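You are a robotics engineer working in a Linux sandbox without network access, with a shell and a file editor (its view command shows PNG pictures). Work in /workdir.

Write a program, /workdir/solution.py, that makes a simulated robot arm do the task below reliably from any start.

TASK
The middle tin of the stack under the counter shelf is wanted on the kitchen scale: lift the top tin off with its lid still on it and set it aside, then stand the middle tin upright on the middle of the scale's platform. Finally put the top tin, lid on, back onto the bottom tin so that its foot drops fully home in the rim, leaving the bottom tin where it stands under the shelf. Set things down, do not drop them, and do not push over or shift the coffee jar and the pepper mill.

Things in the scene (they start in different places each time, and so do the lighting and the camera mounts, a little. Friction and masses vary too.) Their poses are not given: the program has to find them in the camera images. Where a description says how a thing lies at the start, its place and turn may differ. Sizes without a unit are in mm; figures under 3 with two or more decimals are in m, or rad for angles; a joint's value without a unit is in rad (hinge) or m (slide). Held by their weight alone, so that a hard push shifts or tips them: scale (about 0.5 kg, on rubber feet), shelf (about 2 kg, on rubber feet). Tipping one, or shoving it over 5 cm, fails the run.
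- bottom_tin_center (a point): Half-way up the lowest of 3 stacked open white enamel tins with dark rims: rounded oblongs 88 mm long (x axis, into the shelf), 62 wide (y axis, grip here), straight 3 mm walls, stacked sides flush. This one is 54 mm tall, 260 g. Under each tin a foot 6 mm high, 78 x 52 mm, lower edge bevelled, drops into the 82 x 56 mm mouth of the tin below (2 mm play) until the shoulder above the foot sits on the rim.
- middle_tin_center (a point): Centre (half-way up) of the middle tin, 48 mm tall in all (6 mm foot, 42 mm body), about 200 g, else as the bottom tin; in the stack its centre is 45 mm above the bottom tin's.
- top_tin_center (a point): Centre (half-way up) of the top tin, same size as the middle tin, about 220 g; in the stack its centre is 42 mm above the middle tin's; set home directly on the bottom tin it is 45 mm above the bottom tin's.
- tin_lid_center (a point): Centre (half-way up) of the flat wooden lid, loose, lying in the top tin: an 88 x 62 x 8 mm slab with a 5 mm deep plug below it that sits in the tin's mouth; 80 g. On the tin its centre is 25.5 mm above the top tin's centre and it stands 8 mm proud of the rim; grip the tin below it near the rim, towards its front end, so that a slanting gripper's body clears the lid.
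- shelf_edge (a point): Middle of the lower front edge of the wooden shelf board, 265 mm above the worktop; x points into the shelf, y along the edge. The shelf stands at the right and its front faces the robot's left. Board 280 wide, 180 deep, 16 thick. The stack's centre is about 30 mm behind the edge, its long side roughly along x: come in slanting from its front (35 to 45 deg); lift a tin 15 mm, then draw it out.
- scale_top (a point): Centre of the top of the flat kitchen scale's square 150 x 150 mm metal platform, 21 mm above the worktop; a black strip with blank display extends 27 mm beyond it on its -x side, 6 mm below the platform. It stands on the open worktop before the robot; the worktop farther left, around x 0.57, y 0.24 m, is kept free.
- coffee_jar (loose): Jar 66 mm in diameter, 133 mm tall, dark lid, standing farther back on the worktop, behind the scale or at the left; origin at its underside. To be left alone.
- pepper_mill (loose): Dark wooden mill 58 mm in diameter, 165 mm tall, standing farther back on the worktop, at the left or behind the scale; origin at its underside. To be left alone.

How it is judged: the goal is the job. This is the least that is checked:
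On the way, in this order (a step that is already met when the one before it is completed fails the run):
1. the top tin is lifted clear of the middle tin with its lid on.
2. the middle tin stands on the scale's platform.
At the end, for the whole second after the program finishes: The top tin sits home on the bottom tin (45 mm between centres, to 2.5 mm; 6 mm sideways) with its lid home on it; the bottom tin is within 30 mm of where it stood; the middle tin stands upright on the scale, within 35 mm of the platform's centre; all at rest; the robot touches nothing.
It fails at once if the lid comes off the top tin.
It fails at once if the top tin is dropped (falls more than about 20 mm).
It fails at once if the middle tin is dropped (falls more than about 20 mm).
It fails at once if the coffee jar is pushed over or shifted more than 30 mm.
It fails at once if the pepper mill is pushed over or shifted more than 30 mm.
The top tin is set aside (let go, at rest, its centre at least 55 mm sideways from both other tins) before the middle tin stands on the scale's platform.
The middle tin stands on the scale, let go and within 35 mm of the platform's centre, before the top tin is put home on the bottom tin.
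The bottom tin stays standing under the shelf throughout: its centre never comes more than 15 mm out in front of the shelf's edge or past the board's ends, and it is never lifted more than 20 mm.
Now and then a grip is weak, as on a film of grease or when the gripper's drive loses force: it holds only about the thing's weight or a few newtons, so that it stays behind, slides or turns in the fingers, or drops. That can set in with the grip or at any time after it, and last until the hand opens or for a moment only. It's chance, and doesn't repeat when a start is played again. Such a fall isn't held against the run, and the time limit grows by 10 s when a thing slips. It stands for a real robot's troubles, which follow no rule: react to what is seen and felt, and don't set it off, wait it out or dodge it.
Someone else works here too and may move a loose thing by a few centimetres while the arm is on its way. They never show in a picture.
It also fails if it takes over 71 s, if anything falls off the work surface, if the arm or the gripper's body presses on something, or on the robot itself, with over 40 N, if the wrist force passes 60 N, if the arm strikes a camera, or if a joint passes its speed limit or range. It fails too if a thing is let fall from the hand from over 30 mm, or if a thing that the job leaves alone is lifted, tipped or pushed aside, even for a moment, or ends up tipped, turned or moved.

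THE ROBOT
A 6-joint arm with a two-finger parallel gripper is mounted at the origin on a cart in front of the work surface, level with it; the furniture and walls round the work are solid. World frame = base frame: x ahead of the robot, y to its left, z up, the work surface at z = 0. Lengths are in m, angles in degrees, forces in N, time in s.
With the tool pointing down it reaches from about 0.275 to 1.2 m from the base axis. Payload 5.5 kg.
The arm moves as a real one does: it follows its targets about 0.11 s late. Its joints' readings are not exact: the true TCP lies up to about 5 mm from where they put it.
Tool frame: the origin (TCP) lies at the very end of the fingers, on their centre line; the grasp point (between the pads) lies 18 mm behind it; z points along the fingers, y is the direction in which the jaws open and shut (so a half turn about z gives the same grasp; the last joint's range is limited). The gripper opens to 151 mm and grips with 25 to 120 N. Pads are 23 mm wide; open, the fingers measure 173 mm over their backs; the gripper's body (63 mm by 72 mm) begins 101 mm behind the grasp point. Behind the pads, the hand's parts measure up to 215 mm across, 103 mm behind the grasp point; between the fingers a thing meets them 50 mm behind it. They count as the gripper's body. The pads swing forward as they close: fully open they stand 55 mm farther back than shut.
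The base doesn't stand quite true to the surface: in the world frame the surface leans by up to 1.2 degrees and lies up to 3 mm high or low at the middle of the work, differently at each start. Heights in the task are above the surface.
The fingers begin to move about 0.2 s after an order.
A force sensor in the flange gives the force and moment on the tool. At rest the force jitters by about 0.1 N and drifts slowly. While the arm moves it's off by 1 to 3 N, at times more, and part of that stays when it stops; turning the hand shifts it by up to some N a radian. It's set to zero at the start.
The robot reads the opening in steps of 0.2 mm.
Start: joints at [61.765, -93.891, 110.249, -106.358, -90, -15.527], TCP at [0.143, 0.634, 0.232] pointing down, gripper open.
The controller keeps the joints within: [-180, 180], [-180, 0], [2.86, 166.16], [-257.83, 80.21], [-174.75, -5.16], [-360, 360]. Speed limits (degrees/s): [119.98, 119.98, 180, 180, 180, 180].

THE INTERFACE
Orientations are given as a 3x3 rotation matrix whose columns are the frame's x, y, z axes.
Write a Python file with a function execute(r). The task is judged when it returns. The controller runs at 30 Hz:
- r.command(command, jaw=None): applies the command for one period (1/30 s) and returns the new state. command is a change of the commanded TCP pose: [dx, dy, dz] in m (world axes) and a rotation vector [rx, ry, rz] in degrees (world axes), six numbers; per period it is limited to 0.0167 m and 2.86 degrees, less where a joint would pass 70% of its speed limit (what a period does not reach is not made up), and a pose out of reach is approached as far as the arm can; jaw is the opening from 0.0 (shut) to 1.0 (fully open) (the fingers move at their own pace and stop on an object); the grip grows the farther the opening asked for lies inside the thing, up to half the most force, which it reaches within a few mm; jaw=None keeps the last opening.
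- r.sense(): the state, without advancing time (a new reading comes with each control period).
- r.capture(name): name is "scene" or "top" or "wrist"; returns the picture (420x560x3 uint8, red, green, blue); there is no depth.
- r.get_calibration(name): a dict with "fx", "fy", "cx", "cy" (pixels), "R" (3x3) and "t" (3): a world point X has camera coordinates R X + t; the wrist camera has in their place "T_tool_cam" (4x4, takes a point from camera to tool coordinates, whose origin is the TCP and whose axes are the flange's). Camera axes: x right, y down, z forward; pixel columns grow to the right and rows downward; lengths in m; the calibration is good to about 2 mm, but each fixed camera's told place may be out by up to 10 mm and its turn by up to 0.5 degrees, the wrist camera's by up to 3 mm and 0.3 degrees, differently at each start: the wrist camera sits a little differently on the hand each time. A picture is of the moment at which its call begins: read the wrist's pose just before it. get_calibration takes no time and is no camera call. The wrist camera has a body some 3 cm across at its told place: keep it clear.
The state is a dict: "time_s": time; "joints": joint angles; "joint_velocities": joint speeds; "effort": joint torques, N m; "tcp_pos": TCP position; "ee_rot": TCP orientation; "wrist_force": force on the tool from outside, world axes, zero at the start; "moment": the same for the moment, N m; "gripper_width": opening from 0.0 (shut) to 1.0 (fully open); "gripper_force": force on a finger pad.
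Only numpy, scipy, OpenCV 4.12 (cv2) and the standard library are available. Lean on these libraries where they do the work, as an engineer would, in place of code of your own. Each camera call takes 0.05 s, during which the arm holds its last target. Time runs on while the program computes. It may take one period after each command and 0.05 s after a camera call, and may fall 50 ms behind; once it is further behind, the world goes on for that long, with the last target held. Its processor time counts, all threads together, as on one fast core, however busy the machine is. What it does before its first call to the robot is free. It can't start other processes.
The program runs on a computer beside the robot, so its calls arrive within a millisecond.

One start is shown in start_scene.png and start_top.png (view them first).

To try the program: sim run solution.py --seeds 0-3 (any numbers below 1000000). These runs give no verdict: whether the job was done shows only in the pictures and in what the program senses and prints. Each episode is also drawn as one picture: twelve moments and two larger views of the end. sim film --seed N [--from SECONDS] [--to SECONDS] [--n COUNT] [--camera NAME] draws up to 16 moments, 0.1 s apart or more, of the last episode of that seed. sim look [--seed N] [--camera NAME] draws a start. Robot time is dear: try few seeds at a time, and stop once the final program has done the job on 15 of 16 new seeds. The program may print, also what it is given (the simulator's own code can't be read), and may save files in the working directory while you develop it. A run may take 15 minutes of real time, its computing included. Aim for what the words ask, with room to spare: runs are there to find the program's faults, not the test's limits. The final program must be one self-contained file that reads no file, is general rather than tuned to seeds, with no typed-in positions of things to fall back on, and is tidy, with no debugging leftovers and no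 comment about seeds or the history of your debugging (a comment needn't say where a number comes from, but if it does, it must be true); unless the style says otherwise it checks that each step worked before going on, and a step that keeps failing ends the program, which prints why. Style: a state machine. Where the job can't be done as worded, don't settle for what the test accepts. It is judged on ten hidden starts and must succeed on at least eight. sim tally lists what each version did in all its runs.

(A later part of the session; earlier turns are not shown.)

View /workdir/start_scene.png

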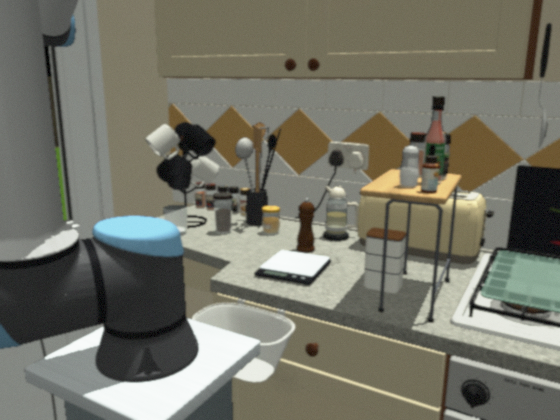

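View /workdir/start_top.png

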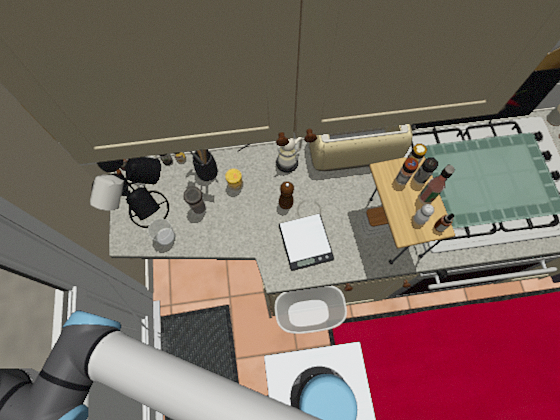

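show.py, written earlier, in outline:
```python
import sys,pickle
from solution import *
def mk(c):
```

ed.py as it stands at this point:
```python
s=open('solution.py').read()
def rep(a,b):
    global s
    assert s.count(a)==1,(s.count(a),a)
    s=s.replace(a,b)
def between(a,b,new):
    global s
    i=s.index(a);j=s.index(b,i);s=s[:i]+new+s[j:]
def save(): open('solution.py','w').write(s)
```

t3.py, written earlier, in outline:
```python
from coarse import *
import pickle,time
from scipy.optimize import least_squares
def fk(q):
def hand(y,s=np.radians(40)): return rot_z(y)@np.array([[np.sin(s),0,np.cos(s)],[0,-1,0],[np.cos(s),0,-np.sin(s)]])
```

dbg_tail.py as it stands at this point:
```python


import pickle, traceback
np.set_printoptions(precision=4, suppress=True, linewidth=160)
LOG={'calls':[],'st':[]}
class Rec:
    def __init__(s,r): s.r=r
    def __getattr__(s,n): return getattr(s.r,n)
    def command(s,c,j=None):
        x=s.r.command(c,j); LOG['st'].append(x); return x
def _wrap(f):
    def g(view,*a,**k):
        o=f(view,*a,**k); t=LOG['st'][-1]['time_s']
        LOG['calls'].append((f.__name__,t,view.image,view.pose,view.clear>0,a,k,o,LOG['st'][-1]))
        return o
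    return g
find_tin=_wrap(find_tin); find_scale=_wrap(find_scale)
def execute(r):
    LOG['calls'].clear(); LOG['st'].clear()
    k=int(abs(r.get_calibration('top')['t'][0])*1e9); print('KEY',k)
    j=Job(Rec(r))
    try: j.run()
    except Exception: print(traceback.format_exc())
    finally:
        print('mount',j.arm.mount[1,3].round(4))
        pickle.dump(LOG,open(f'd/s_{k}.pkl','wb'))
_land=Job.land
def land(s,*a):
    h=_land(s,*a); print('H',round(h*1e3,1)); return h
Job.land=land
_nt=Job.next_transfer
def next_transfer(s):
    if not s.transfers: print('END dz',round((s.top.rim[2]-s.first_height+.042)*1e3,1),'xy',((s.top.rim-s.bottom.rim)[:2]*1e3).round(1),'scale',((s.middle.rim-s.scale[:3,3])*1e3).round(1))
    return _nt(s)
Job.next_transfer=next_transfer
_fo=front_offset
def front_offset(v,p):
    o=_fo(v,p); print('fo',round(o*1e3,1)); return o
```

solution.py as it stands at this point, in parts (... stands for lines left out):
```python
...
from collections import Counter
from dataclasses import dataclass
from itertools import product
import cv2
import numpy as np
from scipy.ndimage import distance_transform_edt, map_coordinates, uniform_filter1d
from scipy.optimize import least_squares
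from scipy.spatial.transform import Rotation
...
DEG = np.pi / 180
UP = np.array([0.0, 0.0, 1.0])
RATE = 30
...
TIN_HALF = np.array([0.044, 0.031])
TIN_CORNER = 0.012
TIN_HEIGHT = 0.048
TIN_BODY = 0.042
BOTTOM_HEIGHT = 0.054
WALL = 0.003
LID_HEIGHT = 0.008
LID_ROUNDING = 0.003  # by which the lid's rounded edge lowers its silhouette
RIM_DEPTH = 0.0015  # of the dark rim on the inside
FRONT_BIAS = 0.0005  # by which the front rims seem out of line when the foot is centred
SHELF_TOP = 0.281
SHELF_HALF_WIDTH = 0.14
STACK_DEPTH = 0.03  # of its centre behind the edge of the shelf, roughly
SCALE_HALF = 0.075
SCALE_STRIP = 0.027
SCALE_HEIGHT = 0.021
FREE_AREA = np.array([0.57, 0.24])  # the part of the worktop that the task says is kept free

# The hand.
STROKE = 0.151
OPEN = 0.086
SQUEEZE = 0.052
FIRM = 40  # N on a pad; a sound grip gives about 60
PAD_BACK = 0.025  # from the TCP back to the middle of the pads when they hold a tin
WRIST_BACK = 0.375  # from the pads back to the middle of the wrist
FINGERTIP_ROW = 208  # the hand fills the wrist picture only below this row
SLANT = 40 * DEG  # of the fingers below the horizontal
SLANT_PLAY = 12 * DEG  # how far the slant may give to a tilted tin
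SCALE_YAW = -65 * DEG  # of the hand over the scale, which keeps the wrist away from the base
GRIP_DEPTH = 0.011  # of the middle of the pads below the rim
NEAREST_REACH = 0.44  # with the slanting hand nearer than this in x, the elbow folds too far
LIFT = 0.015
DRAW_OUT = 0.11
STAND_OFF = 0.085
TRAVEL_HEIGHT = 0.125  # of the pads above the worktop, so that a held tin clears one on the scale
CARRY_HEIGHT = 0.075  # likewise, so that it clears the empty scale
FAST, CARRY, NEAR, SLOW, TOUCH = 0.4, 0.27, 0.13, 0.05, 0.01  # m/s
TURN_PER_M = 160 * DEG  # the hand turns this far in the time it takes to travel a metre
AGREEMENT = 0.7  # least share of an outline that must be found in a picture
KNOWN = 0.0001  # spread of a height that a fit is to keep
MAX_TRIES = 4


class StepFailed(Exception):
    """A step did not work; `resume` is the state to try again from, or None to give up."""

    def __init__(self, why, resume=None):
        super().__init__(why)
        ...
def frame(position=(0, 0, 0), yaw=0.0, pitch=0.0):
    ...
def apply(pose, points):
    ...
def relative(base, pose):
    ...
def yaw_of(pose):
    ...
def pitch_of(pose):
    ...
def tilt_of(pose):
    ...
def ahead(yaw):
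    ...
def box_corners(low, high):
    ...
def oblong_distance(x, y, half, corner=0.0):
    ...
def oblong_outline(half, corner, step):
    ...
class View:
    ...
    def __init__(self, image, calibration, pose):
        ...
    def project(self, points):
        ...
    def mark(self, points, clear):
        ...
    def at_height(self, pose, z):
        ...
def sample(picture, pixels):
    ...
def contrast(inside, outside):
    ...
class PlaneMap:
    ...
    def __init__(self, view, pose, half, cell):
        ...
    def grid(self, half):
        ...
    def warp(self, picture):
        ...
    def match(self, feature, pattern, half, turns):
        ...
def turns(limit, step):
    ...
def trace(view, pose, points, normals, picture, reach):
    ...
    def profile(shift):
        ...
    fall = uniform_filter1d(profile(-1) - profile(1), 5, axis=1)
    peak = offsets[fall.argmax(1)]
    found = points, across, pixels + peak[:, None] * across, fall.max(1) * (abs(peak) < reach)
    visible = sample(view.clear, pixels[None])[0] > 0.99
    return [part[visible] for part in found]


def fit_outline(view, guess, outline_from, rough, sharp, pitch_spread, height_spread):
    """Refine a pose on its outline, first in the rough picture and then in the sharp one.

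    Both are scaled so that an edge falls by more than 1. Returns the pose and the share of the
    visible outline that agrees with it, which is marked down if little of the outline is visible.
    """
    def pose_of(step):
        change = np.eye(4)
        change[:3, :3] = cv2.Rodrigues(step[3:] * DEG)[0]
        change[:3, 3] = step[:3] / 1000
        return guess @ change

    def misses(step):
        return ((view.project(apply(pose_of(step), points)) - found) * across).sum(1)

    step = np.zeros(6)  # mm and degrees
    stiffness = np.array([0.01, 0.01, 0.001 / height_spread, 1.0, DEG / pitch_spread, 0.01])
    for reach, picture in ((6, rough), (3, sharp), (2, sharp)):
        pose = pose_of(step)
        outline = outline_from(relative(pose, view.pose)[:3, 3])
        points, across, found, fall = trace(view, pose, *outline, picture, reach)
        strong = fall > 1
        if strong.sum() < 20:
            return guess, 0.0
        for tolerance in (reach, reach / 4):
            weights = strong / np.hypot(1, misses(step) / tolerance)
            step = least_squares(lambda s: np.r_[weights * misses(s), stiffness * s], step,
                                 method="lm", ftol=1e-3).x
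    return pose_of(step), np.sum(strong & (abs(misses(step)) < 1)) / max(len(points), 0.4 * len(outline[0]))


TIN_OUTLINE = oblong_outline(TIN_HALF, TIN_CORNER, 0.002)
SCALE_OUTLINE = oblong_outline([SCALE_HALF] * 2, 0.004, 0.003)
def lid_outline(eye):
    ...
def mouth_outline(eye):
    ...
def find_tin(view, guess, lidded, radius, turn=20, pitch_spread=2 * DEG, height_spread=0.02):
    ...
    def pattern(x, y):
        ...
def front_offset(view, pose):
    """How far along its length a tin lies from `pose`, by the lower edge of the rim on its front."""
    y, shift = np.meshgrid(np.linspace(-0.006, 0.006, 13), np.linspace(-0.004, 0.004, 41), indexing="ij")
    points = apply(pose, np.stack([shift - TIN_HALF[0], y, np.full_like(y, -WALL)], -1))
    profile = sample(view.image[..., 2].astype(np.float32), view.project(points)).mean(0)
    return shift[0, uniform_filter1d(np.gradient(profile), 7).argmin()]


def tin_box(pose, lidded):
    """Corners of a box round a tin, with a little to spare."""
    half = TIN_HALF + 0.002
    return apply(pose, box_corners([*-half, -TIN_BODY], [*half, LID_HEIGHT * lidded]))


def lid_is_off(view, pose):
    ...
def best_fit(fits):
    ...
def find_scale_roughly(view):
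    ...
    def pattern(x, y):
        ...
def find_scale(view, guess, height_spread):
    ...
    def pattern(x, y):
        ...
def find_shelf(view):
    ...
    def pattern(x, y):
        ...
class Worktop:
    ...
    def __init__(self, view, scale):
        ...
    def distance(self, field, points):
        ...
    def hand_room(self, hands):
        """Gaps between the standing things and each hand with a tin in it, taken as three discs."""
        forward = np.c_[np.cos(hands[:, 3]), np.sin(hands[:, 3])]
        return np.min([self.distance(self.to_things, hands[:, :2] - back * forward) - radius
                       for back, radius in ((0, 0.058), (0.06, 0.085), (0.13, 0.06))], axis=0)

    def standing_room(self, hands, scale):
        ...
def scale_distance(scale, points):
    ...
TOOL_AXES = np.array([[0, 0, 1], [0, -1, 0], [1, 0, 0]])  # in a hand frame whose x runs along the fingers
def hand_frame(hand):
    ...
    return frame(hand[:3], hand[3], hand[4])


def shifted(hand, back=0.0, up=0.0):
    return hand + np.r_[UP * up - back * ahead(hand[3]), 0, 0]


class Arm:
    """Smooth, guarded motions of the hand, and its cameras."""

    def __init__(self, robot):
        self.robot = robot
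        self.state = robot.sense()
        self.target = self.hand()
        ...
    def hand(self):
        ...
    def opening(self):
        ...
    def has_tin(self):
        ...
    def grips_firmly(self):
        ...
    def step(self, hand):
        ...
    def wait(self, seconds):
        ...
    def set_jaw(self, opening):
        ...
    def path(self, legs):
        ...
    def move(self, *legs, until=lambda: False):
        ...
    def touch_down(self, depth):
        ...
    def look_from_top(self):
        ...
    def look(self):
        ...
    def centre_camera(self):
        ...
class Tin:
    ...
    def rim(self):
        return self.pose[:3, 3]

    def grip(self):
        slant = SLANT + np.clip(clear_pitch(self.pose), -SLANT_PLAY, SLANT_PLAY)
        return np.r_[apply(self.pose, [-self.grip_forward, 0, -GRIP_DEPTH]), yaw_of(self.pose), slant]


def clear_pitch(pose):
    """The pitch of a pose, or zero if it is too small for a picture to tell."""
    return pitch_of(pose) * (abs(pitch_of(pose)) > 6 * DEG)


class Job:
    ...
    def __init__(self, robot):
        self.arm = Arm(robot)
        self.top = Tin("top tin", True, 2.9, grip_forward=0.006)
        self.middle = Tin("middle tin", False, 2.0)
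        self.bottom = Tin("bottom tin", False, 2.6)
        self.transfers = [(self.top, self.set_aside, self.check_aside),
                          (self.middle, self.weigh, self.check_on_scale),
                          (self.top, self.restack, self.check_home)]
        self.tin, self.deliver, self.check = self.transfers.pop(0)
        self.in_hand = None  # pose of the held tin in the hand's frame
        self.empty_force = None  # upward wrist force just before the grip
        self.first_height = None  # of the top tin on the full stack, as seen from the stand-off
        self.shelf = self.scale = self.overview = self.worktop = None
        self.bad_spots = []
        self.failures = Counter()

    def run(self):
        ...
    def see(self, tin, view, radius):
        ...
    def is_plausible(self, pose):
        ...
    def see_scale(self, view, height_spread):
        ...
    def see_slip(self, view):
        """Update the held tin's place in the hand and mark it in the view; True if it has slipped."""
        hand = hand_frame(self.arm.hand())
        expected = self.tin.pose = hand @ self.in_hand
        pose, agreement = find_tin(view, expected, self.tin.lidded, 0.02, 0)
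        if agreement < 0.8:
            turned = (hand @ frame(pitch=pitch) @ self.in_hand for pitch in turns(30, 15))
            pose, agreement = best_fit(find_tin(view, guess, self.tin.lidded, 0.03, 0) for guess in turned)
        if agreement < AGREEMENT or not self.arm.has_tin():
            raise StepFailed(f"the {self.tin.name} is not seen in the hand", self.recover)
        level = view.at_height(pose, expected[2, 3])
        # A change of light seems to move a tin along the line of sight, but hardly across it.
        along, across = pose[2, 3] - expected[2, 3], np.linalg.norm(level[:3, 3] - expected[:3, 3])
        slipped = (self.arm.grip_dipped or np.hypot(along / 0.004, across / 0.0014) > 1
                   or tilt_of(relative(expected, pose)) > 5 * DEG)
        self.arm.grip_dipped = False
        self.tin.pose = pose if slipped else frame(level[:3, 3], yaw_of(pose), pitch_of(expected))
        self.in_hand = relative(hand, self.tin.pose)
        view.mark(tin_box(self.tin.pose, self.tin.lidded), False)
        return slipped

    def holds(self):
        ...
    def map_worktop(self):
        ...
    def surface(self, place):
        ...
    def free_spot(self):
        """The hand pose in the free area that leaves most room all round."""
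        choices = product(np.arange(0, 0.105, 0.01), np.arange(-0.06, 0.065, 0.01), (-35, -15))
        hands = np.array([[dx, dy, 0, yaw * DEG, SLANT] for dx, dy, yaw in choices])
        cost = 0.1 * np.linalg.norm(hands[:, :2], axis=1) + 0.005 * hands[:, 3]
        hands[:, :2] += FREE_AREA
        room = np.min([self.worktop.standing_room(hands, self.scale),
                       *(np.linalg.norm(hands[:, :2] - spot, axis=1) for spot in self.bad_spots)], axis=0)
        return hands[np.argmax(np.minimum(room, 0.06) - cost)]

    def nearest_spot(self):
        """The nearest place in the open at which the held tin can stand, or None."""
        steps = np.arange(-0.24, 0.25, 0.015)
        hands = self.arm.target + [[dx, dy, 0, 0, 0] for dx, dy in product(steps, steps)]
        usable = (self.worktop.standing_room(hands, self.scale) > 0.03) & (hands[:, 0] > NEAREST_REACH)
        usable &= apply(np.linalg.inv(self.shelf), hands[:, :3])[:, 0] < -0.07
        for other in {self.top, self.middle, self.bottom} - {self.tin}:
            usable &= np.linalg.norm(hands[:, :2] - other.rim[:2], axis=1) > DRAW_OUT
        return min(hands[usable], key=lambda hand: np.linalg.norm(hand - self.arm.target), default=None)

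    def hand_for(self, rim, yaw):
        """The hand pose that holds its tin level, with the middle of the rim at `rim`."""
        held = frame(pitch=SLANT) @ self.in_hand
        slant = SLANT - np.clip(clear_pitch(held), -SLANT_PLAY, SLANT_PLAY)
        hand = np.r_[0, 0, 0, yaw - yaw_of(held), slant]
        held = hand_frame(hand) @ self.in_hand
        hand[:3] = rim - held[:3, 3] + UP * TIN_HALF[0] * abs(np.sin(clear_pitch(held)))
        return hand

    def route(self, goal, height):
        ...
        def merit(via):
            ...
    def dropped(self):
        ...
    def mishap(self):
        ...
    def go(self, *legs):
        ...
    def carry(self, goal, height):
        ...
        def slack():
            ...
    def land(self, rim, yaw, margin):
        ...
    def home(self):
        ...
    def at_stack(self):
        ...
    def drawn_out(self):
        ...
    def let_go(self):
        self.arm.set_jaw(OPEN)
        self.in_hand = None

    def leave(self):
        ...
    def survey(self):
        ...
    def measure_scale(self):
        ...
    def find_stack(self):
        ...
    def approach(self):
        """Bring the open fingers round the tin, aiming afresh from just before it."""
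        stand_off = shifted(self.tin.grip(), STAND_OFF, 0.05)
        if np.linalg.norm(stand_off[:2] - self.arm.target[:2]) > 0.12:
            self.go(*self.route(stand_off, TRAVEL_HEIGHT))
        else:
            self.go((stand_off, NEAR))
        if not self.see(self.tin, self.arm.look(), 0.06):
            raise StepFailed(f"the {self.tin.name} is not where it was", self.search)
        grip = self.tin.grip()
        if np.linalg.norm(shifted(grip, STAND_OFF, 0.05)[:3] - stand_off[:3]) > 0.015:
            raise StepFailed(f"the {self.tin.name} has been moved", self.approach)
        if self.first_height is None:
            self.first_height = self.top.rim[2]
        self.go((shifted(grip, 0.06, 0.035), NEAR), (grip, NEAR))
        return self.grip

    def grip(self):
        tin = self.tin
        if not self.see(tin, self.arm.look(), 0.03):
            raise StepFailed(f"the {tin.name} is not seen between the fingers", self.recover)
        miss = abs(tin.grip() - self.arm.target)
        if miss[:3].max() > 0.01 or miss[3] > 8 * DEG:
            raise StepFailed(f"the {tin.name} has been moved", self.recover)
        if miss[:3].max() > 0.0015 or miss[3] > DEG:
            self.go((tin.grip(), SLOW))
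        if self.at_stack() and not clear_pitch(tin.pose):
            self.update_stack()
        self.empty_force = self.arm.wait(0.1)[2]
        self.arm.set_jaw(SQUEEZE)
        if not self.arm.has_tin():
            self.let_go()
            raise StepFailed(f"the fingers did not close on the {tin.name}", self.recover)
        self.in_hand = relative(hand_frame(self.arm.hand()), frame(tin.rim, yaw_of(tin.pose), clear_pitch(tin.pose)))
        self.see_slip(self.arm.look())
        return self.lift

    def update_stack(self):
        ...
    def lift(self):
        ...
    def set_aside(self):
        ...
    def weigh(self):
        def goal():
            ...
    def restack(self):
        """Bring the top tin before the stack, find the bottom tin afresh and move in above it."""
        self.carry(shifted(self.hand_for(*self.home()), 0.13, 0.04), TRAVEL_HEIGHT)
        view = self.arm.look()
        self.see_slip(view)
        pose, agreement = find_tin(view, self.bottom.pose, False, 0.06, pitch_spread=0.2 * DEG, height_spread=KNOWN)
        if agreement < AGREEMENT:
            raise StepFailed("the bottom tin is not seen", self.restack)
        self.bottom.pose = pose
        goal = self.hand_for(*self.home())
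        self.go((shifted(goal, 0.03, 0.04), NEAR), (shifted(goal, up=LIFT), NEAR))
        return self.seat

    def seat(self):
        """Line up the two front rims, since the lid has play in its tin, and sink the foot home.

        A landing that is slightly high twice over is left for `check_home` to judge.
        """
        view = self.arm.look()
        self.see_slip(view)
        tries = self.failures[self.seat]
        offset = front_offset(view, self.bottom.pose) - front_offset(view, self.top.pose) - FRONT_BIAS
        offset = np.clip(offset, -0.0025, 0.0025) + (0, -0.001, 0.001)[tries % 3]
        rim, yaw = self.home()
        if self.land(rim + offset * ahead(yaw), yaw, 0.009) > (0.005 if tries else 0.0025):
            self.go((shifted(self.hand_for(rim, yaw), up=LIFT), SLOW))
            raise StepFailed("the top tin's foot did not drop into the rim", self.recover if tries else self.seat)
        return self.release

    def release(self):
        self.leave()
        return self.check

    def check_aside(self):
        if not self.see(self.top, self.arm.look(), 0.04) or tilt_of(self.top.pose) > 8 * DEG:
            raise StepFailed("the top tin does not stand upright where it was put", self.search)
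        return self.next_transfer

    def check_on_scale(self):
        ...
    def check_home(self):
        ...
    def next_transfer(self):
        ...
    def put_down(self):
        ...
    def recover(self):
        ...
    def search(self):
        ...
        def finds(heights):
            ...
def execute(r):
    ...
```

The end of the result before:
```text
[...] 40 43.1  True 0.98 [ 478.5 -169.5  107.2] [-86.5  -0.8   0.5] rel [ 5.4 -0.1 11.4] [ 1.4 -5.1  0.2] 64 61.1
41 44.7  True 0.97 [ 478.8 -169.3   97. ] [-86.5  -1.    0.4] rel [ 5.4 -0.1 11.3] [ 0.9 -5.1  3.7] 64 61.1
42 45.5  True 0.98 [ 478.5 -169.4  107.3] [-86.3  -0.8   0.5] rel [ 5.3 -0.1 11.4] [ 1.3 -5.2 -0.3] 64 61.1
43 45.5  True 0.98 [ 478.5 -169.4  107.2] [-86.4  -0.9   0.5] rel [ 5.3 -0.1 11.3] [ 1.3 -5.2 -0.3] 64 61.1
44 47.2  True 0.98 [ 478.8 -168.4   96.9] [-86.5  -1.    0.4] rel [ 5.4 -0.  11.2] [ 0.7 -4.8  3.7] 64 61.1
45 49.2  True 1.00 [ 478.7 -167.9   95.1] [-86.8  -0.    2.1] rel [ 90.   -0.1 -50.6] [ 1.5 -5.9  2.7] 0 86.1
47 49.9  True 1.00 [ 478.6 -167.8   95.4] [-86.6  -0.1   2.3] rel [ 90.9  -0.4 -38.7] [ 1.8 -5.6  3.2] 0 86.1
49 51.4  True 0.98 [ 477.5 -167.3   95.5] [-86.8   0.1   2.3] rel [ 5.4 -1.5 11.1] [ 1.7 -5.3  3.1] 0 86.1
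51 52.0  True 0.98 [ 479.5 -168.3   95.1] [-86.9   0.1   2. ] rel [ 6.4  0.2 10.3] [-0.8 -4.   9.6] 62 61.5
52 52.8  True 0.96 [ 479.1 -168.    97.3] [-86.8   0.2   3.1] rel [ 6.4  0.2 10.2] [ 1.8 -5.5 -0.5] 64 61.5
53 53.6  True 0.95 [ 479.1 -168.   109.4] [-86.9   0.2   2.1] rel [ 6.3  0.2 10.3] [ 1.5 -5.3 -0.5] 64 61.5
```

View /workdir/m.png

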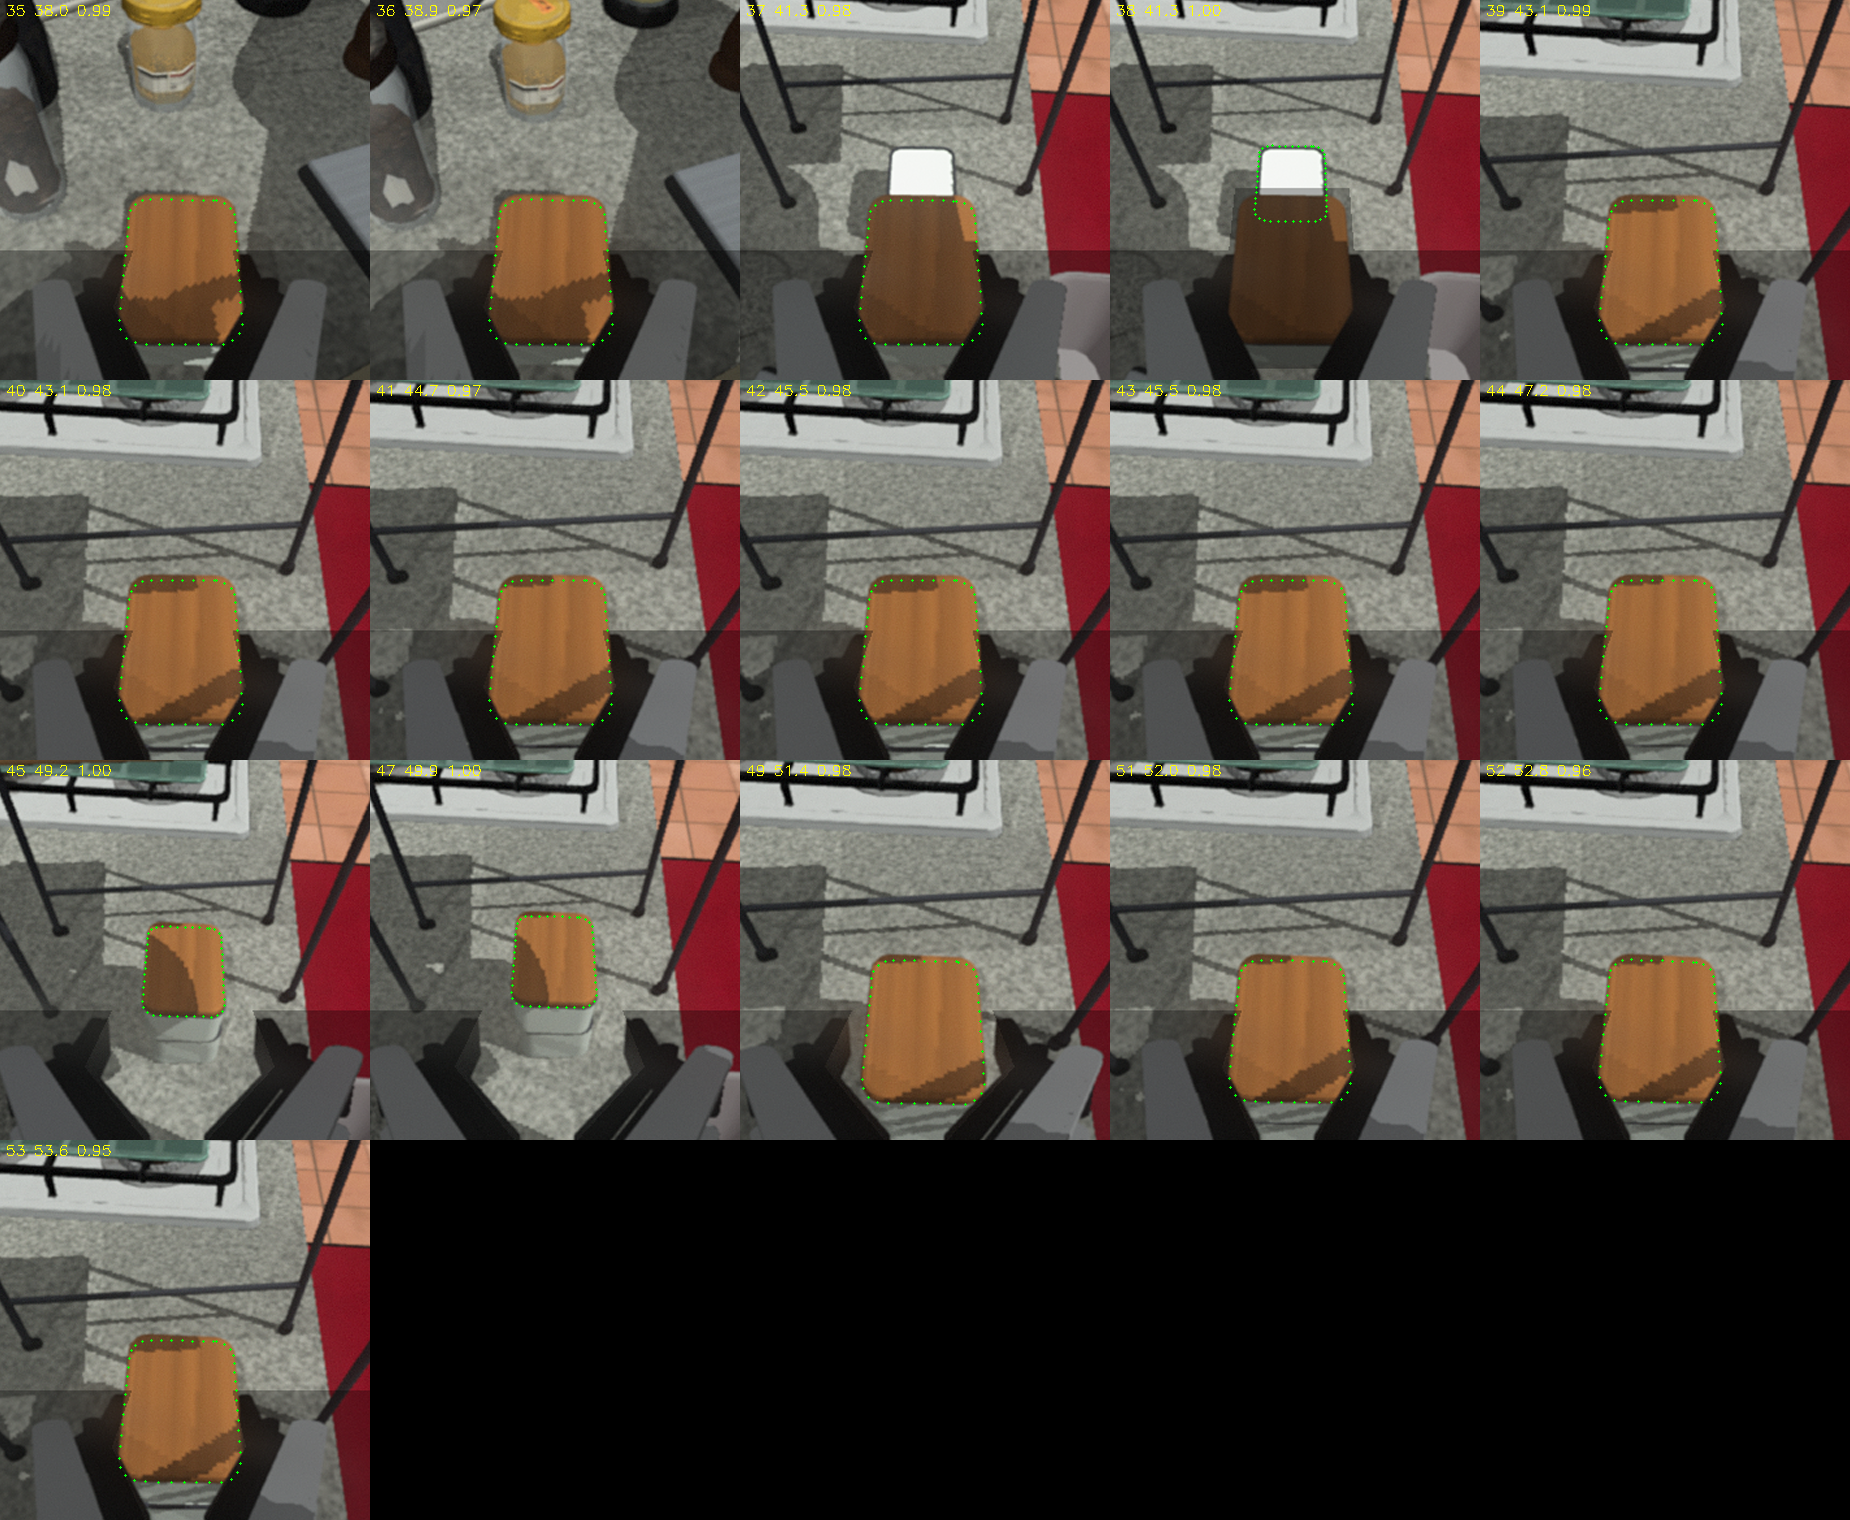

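```bash
cd /workdir; python3 - <<'E'
from show import *
def fo(view,pose,w):
    y, shift = np.meshgrid(np.linspace(-0.006, 0.006, 13), np.linspace(-0.004, 0.004, 41), indexing="ij")
    points = apply(pose, np.stack([shift - TIN_HALF[0], y, np.full_like(y, -WALL)], -1))
    profile = sample((view.image@np.array(w)).astype(np.float32), view.project(points)).mean(0)
    return 1e3*shift[0, uniform_filter1d(np.gradient(profile), 7).argmin()]
for k in [*range(1,22),106,110,113]:
    L=pickle.load(open(f'd/r{k}.pkl','rb'));S=L['st'];T=np.array([s['time_s'] for s in S])
    C=[c for c in L['calls'] if c[0]=='find_tin' and not(len(c[5])>3 and c[5][2]==.03) and c[6].get('height_spread')!=.002]
    n=[n for n,c in enumerate(C) if 'height_spread' in c[6]][0];b=C[n][7][0];d=C[n+1];v=mk(d);t=d[5][0]
    print(k,*[np.array([fo(v,t,w),fo(v,b,w)]) for w in ([0,0,1.],[1.,0,0],[1,0,-.5])],end=' ')
    for c in C[n+1:]:
        if c[8]['gripper_force']>10 and c[7][0][2,3]-b[2,3]<.05 and c[5][1]:
            i=np.searchsorted(T,c[1]);g=lambda key:np.mean([s[key] for s in S[i-4:i+1]],0)-np.mean([s[key] for s in S[i-22:i-12]],0)
            F,M=g('wrist_force'),g('moment')
            if F[2]<2: continue
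            for back in (0,.2825):
                p=c[7][0];o=S[i]['tcp_pos']-back*S[i]['ee_rot'][:,2];m=M+np.cross(o-(p[:3,3]-UP*.045),F)
                print(np.array([-m[1],m[0],0])@frame(yaw=yaw_of(p))[:3,:2]/F[2]*1e3,end='')
            print(' |',end='')
    print()
E
for i in $(seq 100 115); do sim look --seed $i --camera top | cut -d' ' -f2; done > looks.txt; python3 -c "
import cv2,numpy as np
I=[cv2.resize(cv2.imread(f.strip())[140:310,110:370],None,fx=1.7,fy=1.7,interpolation=cv2.INTER_CUBIC) for f in open('looks.txt')]
cv2.imwrite('m.png',np.vstack([np.hstack(I[i:i+4]) for i in range(0,16,4)]))"
```

View /workdir/m.png

```text
1 [1.  0.6] [0.8 0.6] [0.2 0.6] [288.3 -44.3][ 98.9 -30.2] |[288.3 -43.9][ 98.9 -30.1] |
2 [0.8 2. ] [0.2 2. ] [0. 2.] [269.8 -51.7][ 58.1 -28.4] |[269.7 -51.7][ 58.  -28.4] |
3 [-0.6  1. ] [-0.8  1. ] [-0.8  1. ] [237.  -24.6][40.1  6. ] |[236.9 -24.7][40.1  6. ] |
4 [0.8 1. ] [0.4 1. ] [-0.2  1. ] [307.5 -41.9][122.  -24.5] |[307.5 -41.9][122.  -24.4] |
5 [0.2 1.4] [0.  1.4] [0.  1.4] [298.9 -55.2][ 82.9 -37.2] |[298.9 -55.4][ 82.9 -37.3] |
6 [0.8 0.6] [0.6 0.8] [0.2 0.8] [341.1 -38. ][146.4 -34. ] |[341.1 -38.1][146.4 -34. ] |
7 [0.4 1.2] [0.  1.2] [-0.2  1.2] [260.3 -22.1][33.   2.8] |[260.2 -21.5][32.9  2.8] |
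8 [0.2 0.4] [0.  0.4] [-0.2  0.4] [378.9 -20.3][138.8 -33.7] |[379.  -20.3][138.9 -33.7] |
9 [ 0.2 -0.6] [ 0.  -0.6] [-0.4 -0.6] [336.4 -14. ][129.6 -16.4] |
10 [0.6 0.4] [0.4 0.4] [0.  0.4] [342.7 -19.1][105.1 -16. ] |[342.8 -19.5][105.1 -16.1] |
11 [0.  0.2] [-0.6  0.2] [-0.8  0.2] [297.  -3.][93.4 13.4] |[297.1  -3. ][93.4 13.4] |
12 [-0.4  0.2] [-0.8  0.4] [-1.   0.4] [261.5  -8.8][41.5 12.3] |[261.4  -8.5][41.5 12.4] |
13 [0.  0.8] [-0.2  0.8] [-0.4  0.8] [364.9 -16.9][113.8 -14.8] |[364.8 -16.9][113.6 -14.8] |
14 [-0.6 -1. ] [-0.8 -1. ] [-0.8 -1. ] [279.9   1.7][50.8 18.9] |[279.9   1.8][50.8 19. ] |
15 [0.4 1.8] [0.2 1.8] [-0.4  2. ] [297.5 -43. ][ 71.4 -28.8] |[297.3 -42.8][ 71.2 -28.8] |
16 [-0.2 -0.4] [-0.6 -0.4] [-1.  -0.2] [374.5 -13.5][139.5   4.5] |[374.7 -13.2][139.7   4.6] |
17 [-0.4  0.4] [-0.6  0.4] [-0.6  0.4] [275.9 -44.1][ 48.6 -24.2] |
18 [0.2 1. ] [-1.4  1. ] [-1.4  1. ] [261.  -16.8][46.1  5.3] |
19 [-0.6  0. ] [-0.8  0. ] [-0.8  0. ] [263.4 -29.7][ 59.4 -17.5] |
20 [-0.8 -0.4] [-0.8 -0.4] [-0.8 -0.4] [303.9  -2.3][67.6 18.8] |[300.6  -2.8][79.1 29.8] |
21 [-0.2  0.4] [-0.4  0.6] [-0.4  0.6] [330.1 -16.4][97.9 -6.8] |
106 [0.4 0.4] [0.2 0.4] [0.  0.4] [269.9  -9.8][81.7 24.3] |[255.5  -9. ][78.8 26.8] |[241.8 -45.9][64.7 -0.7] |
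110 [-2.8 -0.6] [-2.8 -0.6] [-2.8 -0.6] [303.  -31.2][116.  -23.5] |[267.8  -8.9][63.7 13.5] |
113 [0.  0.2] [-0.6  0.2] [-0.6  0.2] [337.7 -57.7][ 99.3 -29.2] |
```

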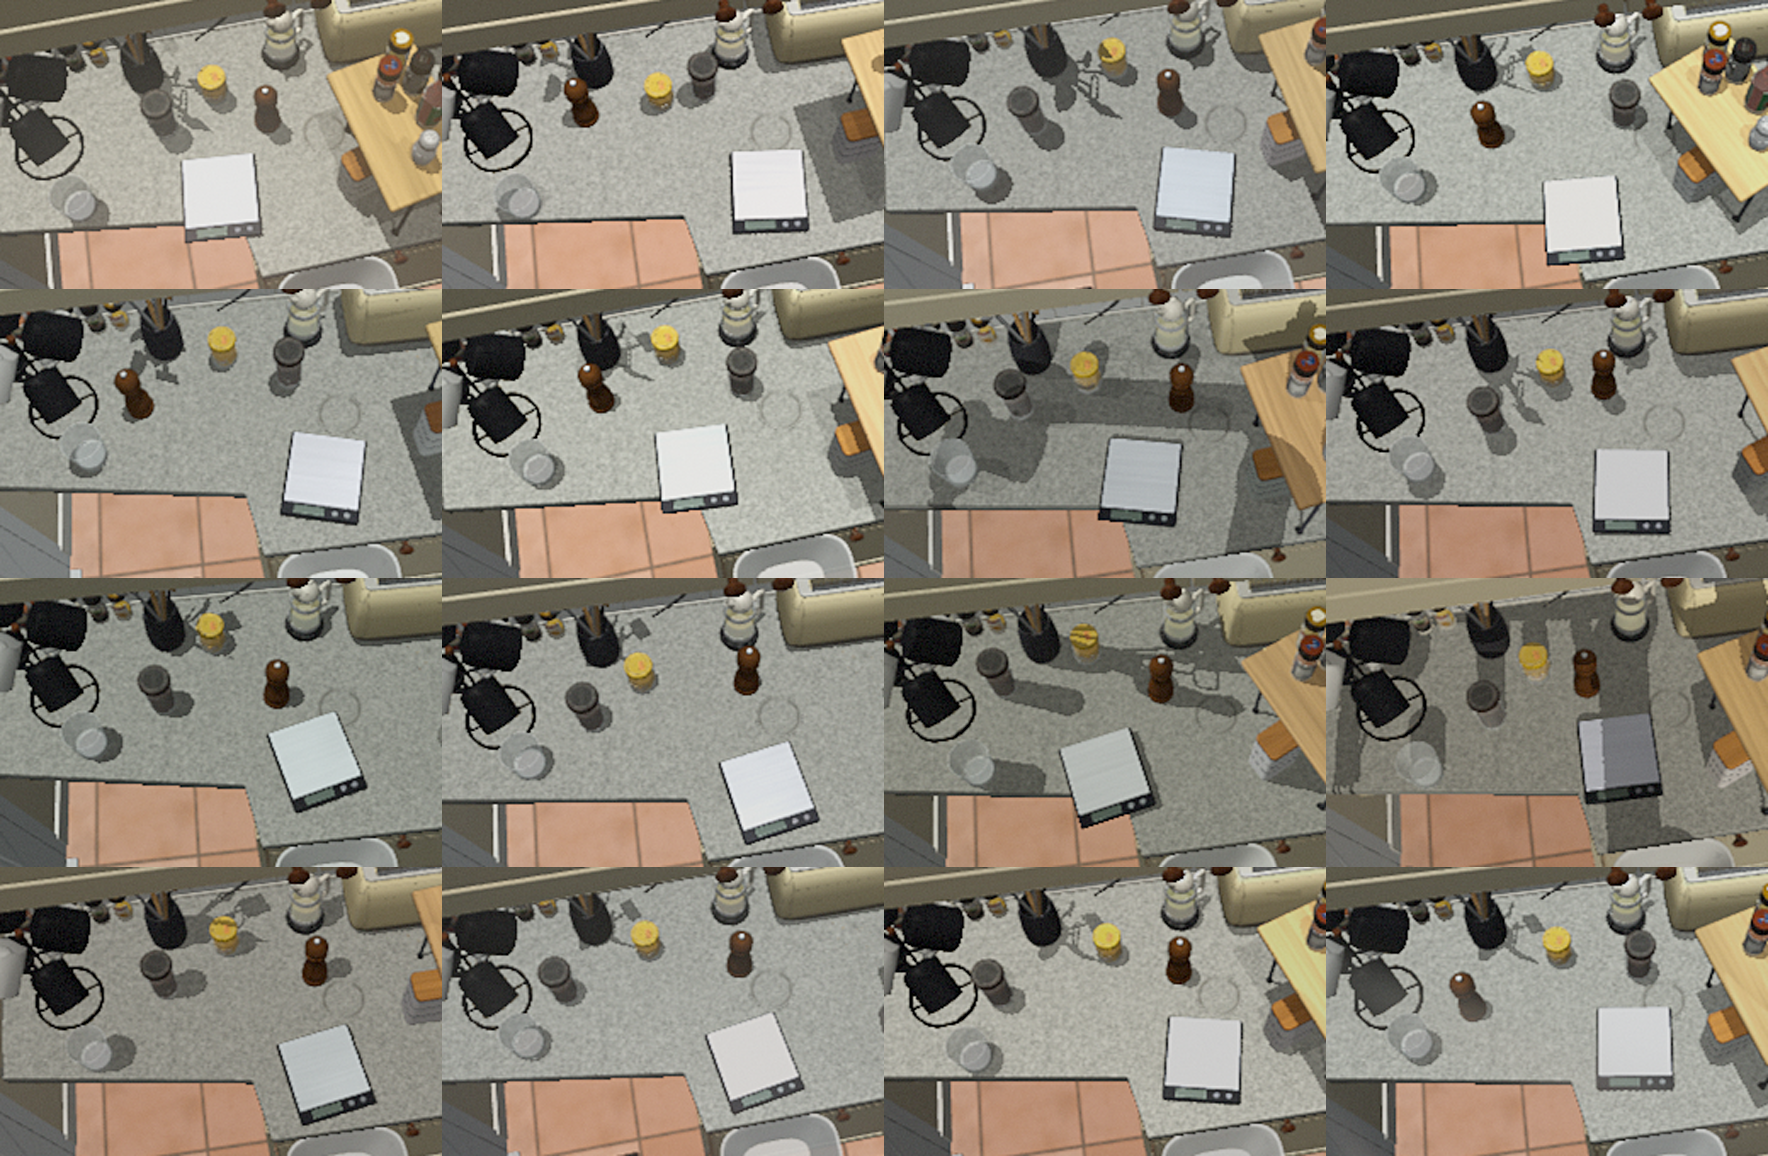

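```bash
cd /workdir; python3 - <<'E'
from ed import *
import ed
ed.s=ed.s.replace('pitch_spread','tilt_spread')
rep('1.0, DEG / tilt_spread, 0.01','DEG / tilt_spread, DEG / tilt_spread, 0.01')
between('def front_offset','def tin_box','''def front_offset(view, pose, limit):
    """How far along its length a tin lies from `pose`, by the lower edge of the rim on its front."""
    y, shift = np.meshgrid(np.linspace(-0.006, 0.006, 13), np.linspace(-0.004, 0.004, 41), indexing="ij")
    points = apply(pose, np.stack([shift - TIN_HALF[0], y, np.full_like(y, -WALL)], -1))
    profile = sample(view.image[..., 2].astype(np.float32), view.project(points)).mean(0)
    slope = uniform_filter1d(np.gradient(profile), 7)
    return shift[0, np.argmin(slope * (abs(shift[0]) <= limit))]


''')
# set-aside spot
rep('# The hand.','''FREE_LEFT = 0.16  # the hand reaches no farther left of it, since clear glass does not show from above

# The hand.''');rep('kept free\n\nFREE_LEFT','kept free\nFREE_LEFT')
between('        choices = product','        return hands[np.argmax','''        choices = product(np.arange(0, 0.135, 0.01), np.arange(-0.1, 0.085, 0.01), np.arange(-35, 0, 10))
        hands = np.array([[dx, dy, 0, yaw * DEG, SLANT] for dx, dy, yaw in choices])
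        cost = 0.1 * np.linalg.norm(hands[:, :2], axis=1) + 0.005 * hands[:, 3]
        leftmost = hands[:, 1] - 0.15 * np.sin(hands[:, 3]) + 0.08  # of the finger links, on the way in
        hands[:, :2] += FREE_AREA
        cost += np.linalg.norm(behind(hands, STAND_OFF + WRIST_BACK), axis=1) < WRIST_RADIUS
        to_weighed_tin = np.linalg.norm(behind(hands, 0.04) - self.scale[:2, 3], axis=1) - 0.115
        room = np.min([self.worktop.standing_room(hands, self.scale), FREE_LEFT - leftmost, to_weighed_tin,
                       *(np.linalg.norm(hands[:, :2] - spot, axis=1) for spot in self.bad_spots)], axis=0)
''')
rep('''        forward = np.c_[np.cos(hands[:, 3]), np.sin(hands[:, 3])]
''','');rep('hands[:, :2] - back * forward','behind(hands, back)')
rep('class Arm:','''def behind(hands, distance):
    """The x and y of the point at that distance behind each of many hands."""
    return hands[:, :2] - distance * np.c_[np.cos(hands[:, 3]), np.sin(hands[:, 3])]


class Arm:''')
between('NEAREST_REACH =','LIFT =','WRIST_RADIUS = 0.36  # with the wrist nearer to the base axis, the elbow is close to its limit\n')
rep('''        usable = (self.worktop.standing_room(hands, self.scale) > 0.03) & (hands[:, 0] > NEAREST_REACH)
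''','''        usable = self.worktop.standing_room(hands, self.scale) > 0.03
        usable &= (hands[:, 0] > min(self.scale[0, 3], self.bottom.rim[0]) - 0.04) & (hands[:, 1] < FREE_AREA[1] - 0.05)
''')
# sideways drift
rep('''        if self.first_height is None:''','''        self.from_stand_off = self.tin.pose
        if self.first_height is None:''')
rep('''        if miss[:3].max() > 0.0015 or''','''        if self.from_stand_off is not None:
            self.drifts.append(relative(self.from_stand_off, tin.pose)[1, 3] / STAND_OFF)
            self.from_stand_off = None
        if miss[:3].max() > 0.0015 or''')
rep('        self.bad_spots = []\n','''        self.from_stand_off = None  # pose of the tin being approached, as seen from there
        self.drifts = []  # sideways corrections per metre of range, due to small errors of turn
        self.seen_pitch = None  # of the held tin in the hand's frame, in the last picture
        self.bad_spots = []
        self.landings = []  # heights at which the top tin stopped short of home
''')
rep('''        self.bottom.pose = pose
        goal''','''        distance = np.linalg.norm(pose[:2, 3] - self.top.rim[:2])
        self.bottom.pose = pose @ frame([0, np.median(self.drifts) * distance, 0])
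        self.landings = []
        goal''')
between('    def seat(self)','    def release(self)','''    def seat(self):
        """Line up the two front rims, since the lid has play in its tin, and sink the foot home.

        A high landing is tried again a little to each side. If that makes no difference, the
        expected height was wrong; `check_home` has the last word.
        """
        view = self.arm.look()
        self.see_slip(view)
        offset = front_offset(view, self.bottom.pose, 0.0025) - front_offset(view, self.top.pose, 0.001) - FRONT_BIAS
        along, across = NUDGES[len(self.landings)]
        rim, yaw = self.home()
        height = self.land(apply(frame(rim, yaw), [offset + along, across, 0]), yaw, 0.009)
        self.landings.append(height)
        no_lower_place = len(self.landings) >= 3 and height < min(min(self.landings) + 0.001, 0.0055)
        if height < 0.0025 or height < min(self.landings[0] - 0.0015, 0.004) or no_lower_place:
            return self.release
        self.go((shifted(self.hand_for(rim, yaw), up=LIFT), SLOW))
        raise StepFailed("the top tin's foot did not drop into the rim", self.seat)

''')
rep('MAX_TRIES = 4','MAX_TRIES = 4\nNUDGES = [(0, 0), (-0.0007, -0.0013), (0, 0.0013), (0.0007, 0)]  # along and across, for each try at seating')
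# twist
rep('''        slipped = (self.arm.grip_dipped or np.hypot(along / 0.004, across / 0.0014) > 1
                   or tilt_of(relative(expected, pose)) > 5 * DEG)
        self.arm.grip_dipped = False
''','''        pitch = pitch_of(relative(hand, pose))
        twisted = self.seen_pitch is not None and abs(pitch - self.seen_pitch) > TWIST
        slipped = self.arm.grip_dipped or twisted or np.hypot(along / 0.004, across / 0.0014) > 1
        self.arm.grip_dipped, self.seen_pitch = False, pitch
''')
rep('''        self.in_hand = None

    def leave''','''        self.in_hand = self.seen_pitch = None

    def leave''')
rep('KNOWN = 0.0001','TWIST = 2.2 * DEG  # least turn in the fingers that two pictures can tell\nKNOWN = 0.0001')
between('def clear_pitch','class Job','''def clear_pitch(pose, least=6 * DEG):
    """The pitch of a pose, or zero if it is too small for a picture to tell."""
    return pitch_of(pose) * (abs(pitch_of(pose)) > least)


''')
rep('SLANT - np.clip(clear_pitch(held),','SLANT - np.clip(clear_pitch(held, TWIST),')
save()
E
sed -i 's/def front_offset(v,p):/def front_offset(v,p,l):/; s/_fo(v,p)/_fo(v,p,l)/' dbg_tail.py
python3 - <<'E'
from show import *
import t3
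from types import SimpleNamespace as NS
for k in [*range(1,22),106,110,113]:
    L=pickle.load(open(f'd/r{k}.pkl','rb'));C=L['calls'];v=mk(C[1]);j=Job.__new__(Job);j.scale=C[0][7][0];j.bad_spots=[]
    if k<12: v.image=pickle.load(open(f'd/start{k}.pkl','rb'))['top'][0]
    else: v.image=np.where(v.clear[...,None]>0,v.image,np.median(v.image[200:230,230:270].reshape(-1,3),0).astype('u1'))
    j.worktop=Worktop(v,j.scale);h=j.free_spot();s=shifted(h,.085,.087);p=apply(hand_frame(s),[PAD_BACK,0,0])
    P=[];dp=[]
    for c in C:
        if c[0]!='find_tin' or 'height_spread' in c[6] or (len(c[5])>3 and c[5][2]==.03): continue
        if c[8]['gripper_force']<1: P=[];continue
        P.append(pitch_of(relative(hf(c[8]),find_tin(mk(c),*c[5])[0]))/DEG)
        if len(P)>1: dp.append(abs(P[-1]-P[-2]))
    print(k,j.scale[:2,3]*1e3,h[:2]*1e3,round(h[3]/DEG),j.worktop.standing_room(h[None],j.scale)*1e3,*t3.ik(p,t3.hand(h[3])),'dpitch',np.sort(dp)[-3:])
E
```

```text
1 [523.8 114.1] [650. 270.] -5 [43.4] [  22.  -79.  151. -208. -111.   18.] 0.275 dpitch [0.5 0.6 0.8]
2 [499.   71.7] [600. 240.] -15 [34.8] [  29.  -82.  152. -200. -122.   32.] 0.271 dpitch [0.3 0.3 0.7]
3 [486.5 212.2] [680. 160.] -15 [46.4] [  13.  -80.  151. -208. -111.   19.] 0.274 dpitch [0.5 1.1 1.4]
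4 [490.3 198.8] [690. 140.] -35 [52.6] [  23.  -77.  141. -186. -131.   46.] 0.362 dpitch [0.3 0.5 0.8]
5 [529.6 -48.1] [590. 220.] -15 [67.9] [  27.  -83.  154. -202. -121.   30.] 0.251 dpitch [0.6 0.7 0.9]
6 [499.8  14.5] [580. 220.] -15 [64.9] [  28.  -84.  155. -202. -122.   31.] 0.245 dpitch [0.5 0.6 3.8]
7 [496.6  96.9] [620. 240.] -15 [40.5] [  28.  -81.  150. -201. -122.   31.] 0.283 dpitch [0.3 0.7 0.8]
8 [537.7  21.9] [580. 220.] -15 [63.1] [  28.  -84.  155. -202. -122.   31.] 0.245 dpitch [0.4 0.4 0.5]
9 [562.7  23.3] [580. 220.] -15 [54.] [  28.  -84.  155. -202. -122.   31.] 0.245 dpitch [0.2 0.3 0.3]
10 [527.8 -16.9] [580. 220.] -15 [61.6] [  28.  -84.  155. -202. -122.   31.] 0.245 dpitch [0.7 0.7 0.8]
11 [538.   97.8] [570. 250.] -15 [22.8] [  33.  -83.  153. -198. -125.   36.] 0.262 dpitch [0.5 0.7 0.9]
12 [573.1  95. ] [650. 270.] -5 [33.1] [  22.  -79.  151. -208. -111.   18.] 0.275 dpitch [0.6 0.7 0.8]
13 [493.8  25.9] [570. 220.] -15 [63.1] [  29.  -84.  155. -202. -122.   32.] 0.239 dpitch [0.2 0.3 0.4]
14 [550.6  -4.1] [570. 220.] -15 [94.9] [  29.  -84.  155. -202. -122.   32.] 0.239 dpitch [0.3 0.4 0.8]
15 [517.8  42.7] [650. 220.] -15 [57.8] [  23.  -80.  150. -203. -118.   27.] 0.288 dpitch [0.3 0.4 0.4]
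16 [515.   58.5] [620. 230.] -15 [49.5] [  27.  -81.  151. -202. -121.   30.] 0.276 dpitch [0.2 0.4 0.7]
17 [519.8  48.2] [570. 230.] -15 [53.4] [  30.  -84.  154. -201. -123.   33.] 0.246 dpitch [0.3 0.4 0.6]
18 [485.3 110.9] [620. 240.] -15 [34.3] [  28.  -81.  150. -201. -122.   31.] 0.283 dpitch [0.2 0.2 0.6]
19 [485.3   0.9] [570. 220.] -15 [91.8] [  29.  -84.  155. -202. -122.   32.] 0.239 dpitch [0.4 0.4 0.5]
20 [495.8  42.7] [580. 220.] -15 [61.3] [  28.  -84.  155. -202. -122.   31.] 0.245 dpitch [0.6 1.4 2.8]
21 [525.4  94.2] [630. 240.] -15 [40.8] [  27.  -80.  150. -201. -121.   30.] 0.289 dpitch [0.7 1.7 3.6]
106 [534.   90.9] [680. 250.] -5 [51.7] [  18.  -79.  150. -209. -107.   15.] 0.283 dpitch [0.7 0.7 0.9]
110 [533.2 185.3] [700. 270.] -5 [49.3] [  20.  -77.  147. -208. -109.   16.] 0.309 dpitch [0.3 0.4 0.6]
113 [487.3   0.9] [570. 220.] -15 [80.5] [  29.  -84.  155. -202. -122.   32.] 0.239 dpitch [0.2 0.3 0.5]
```

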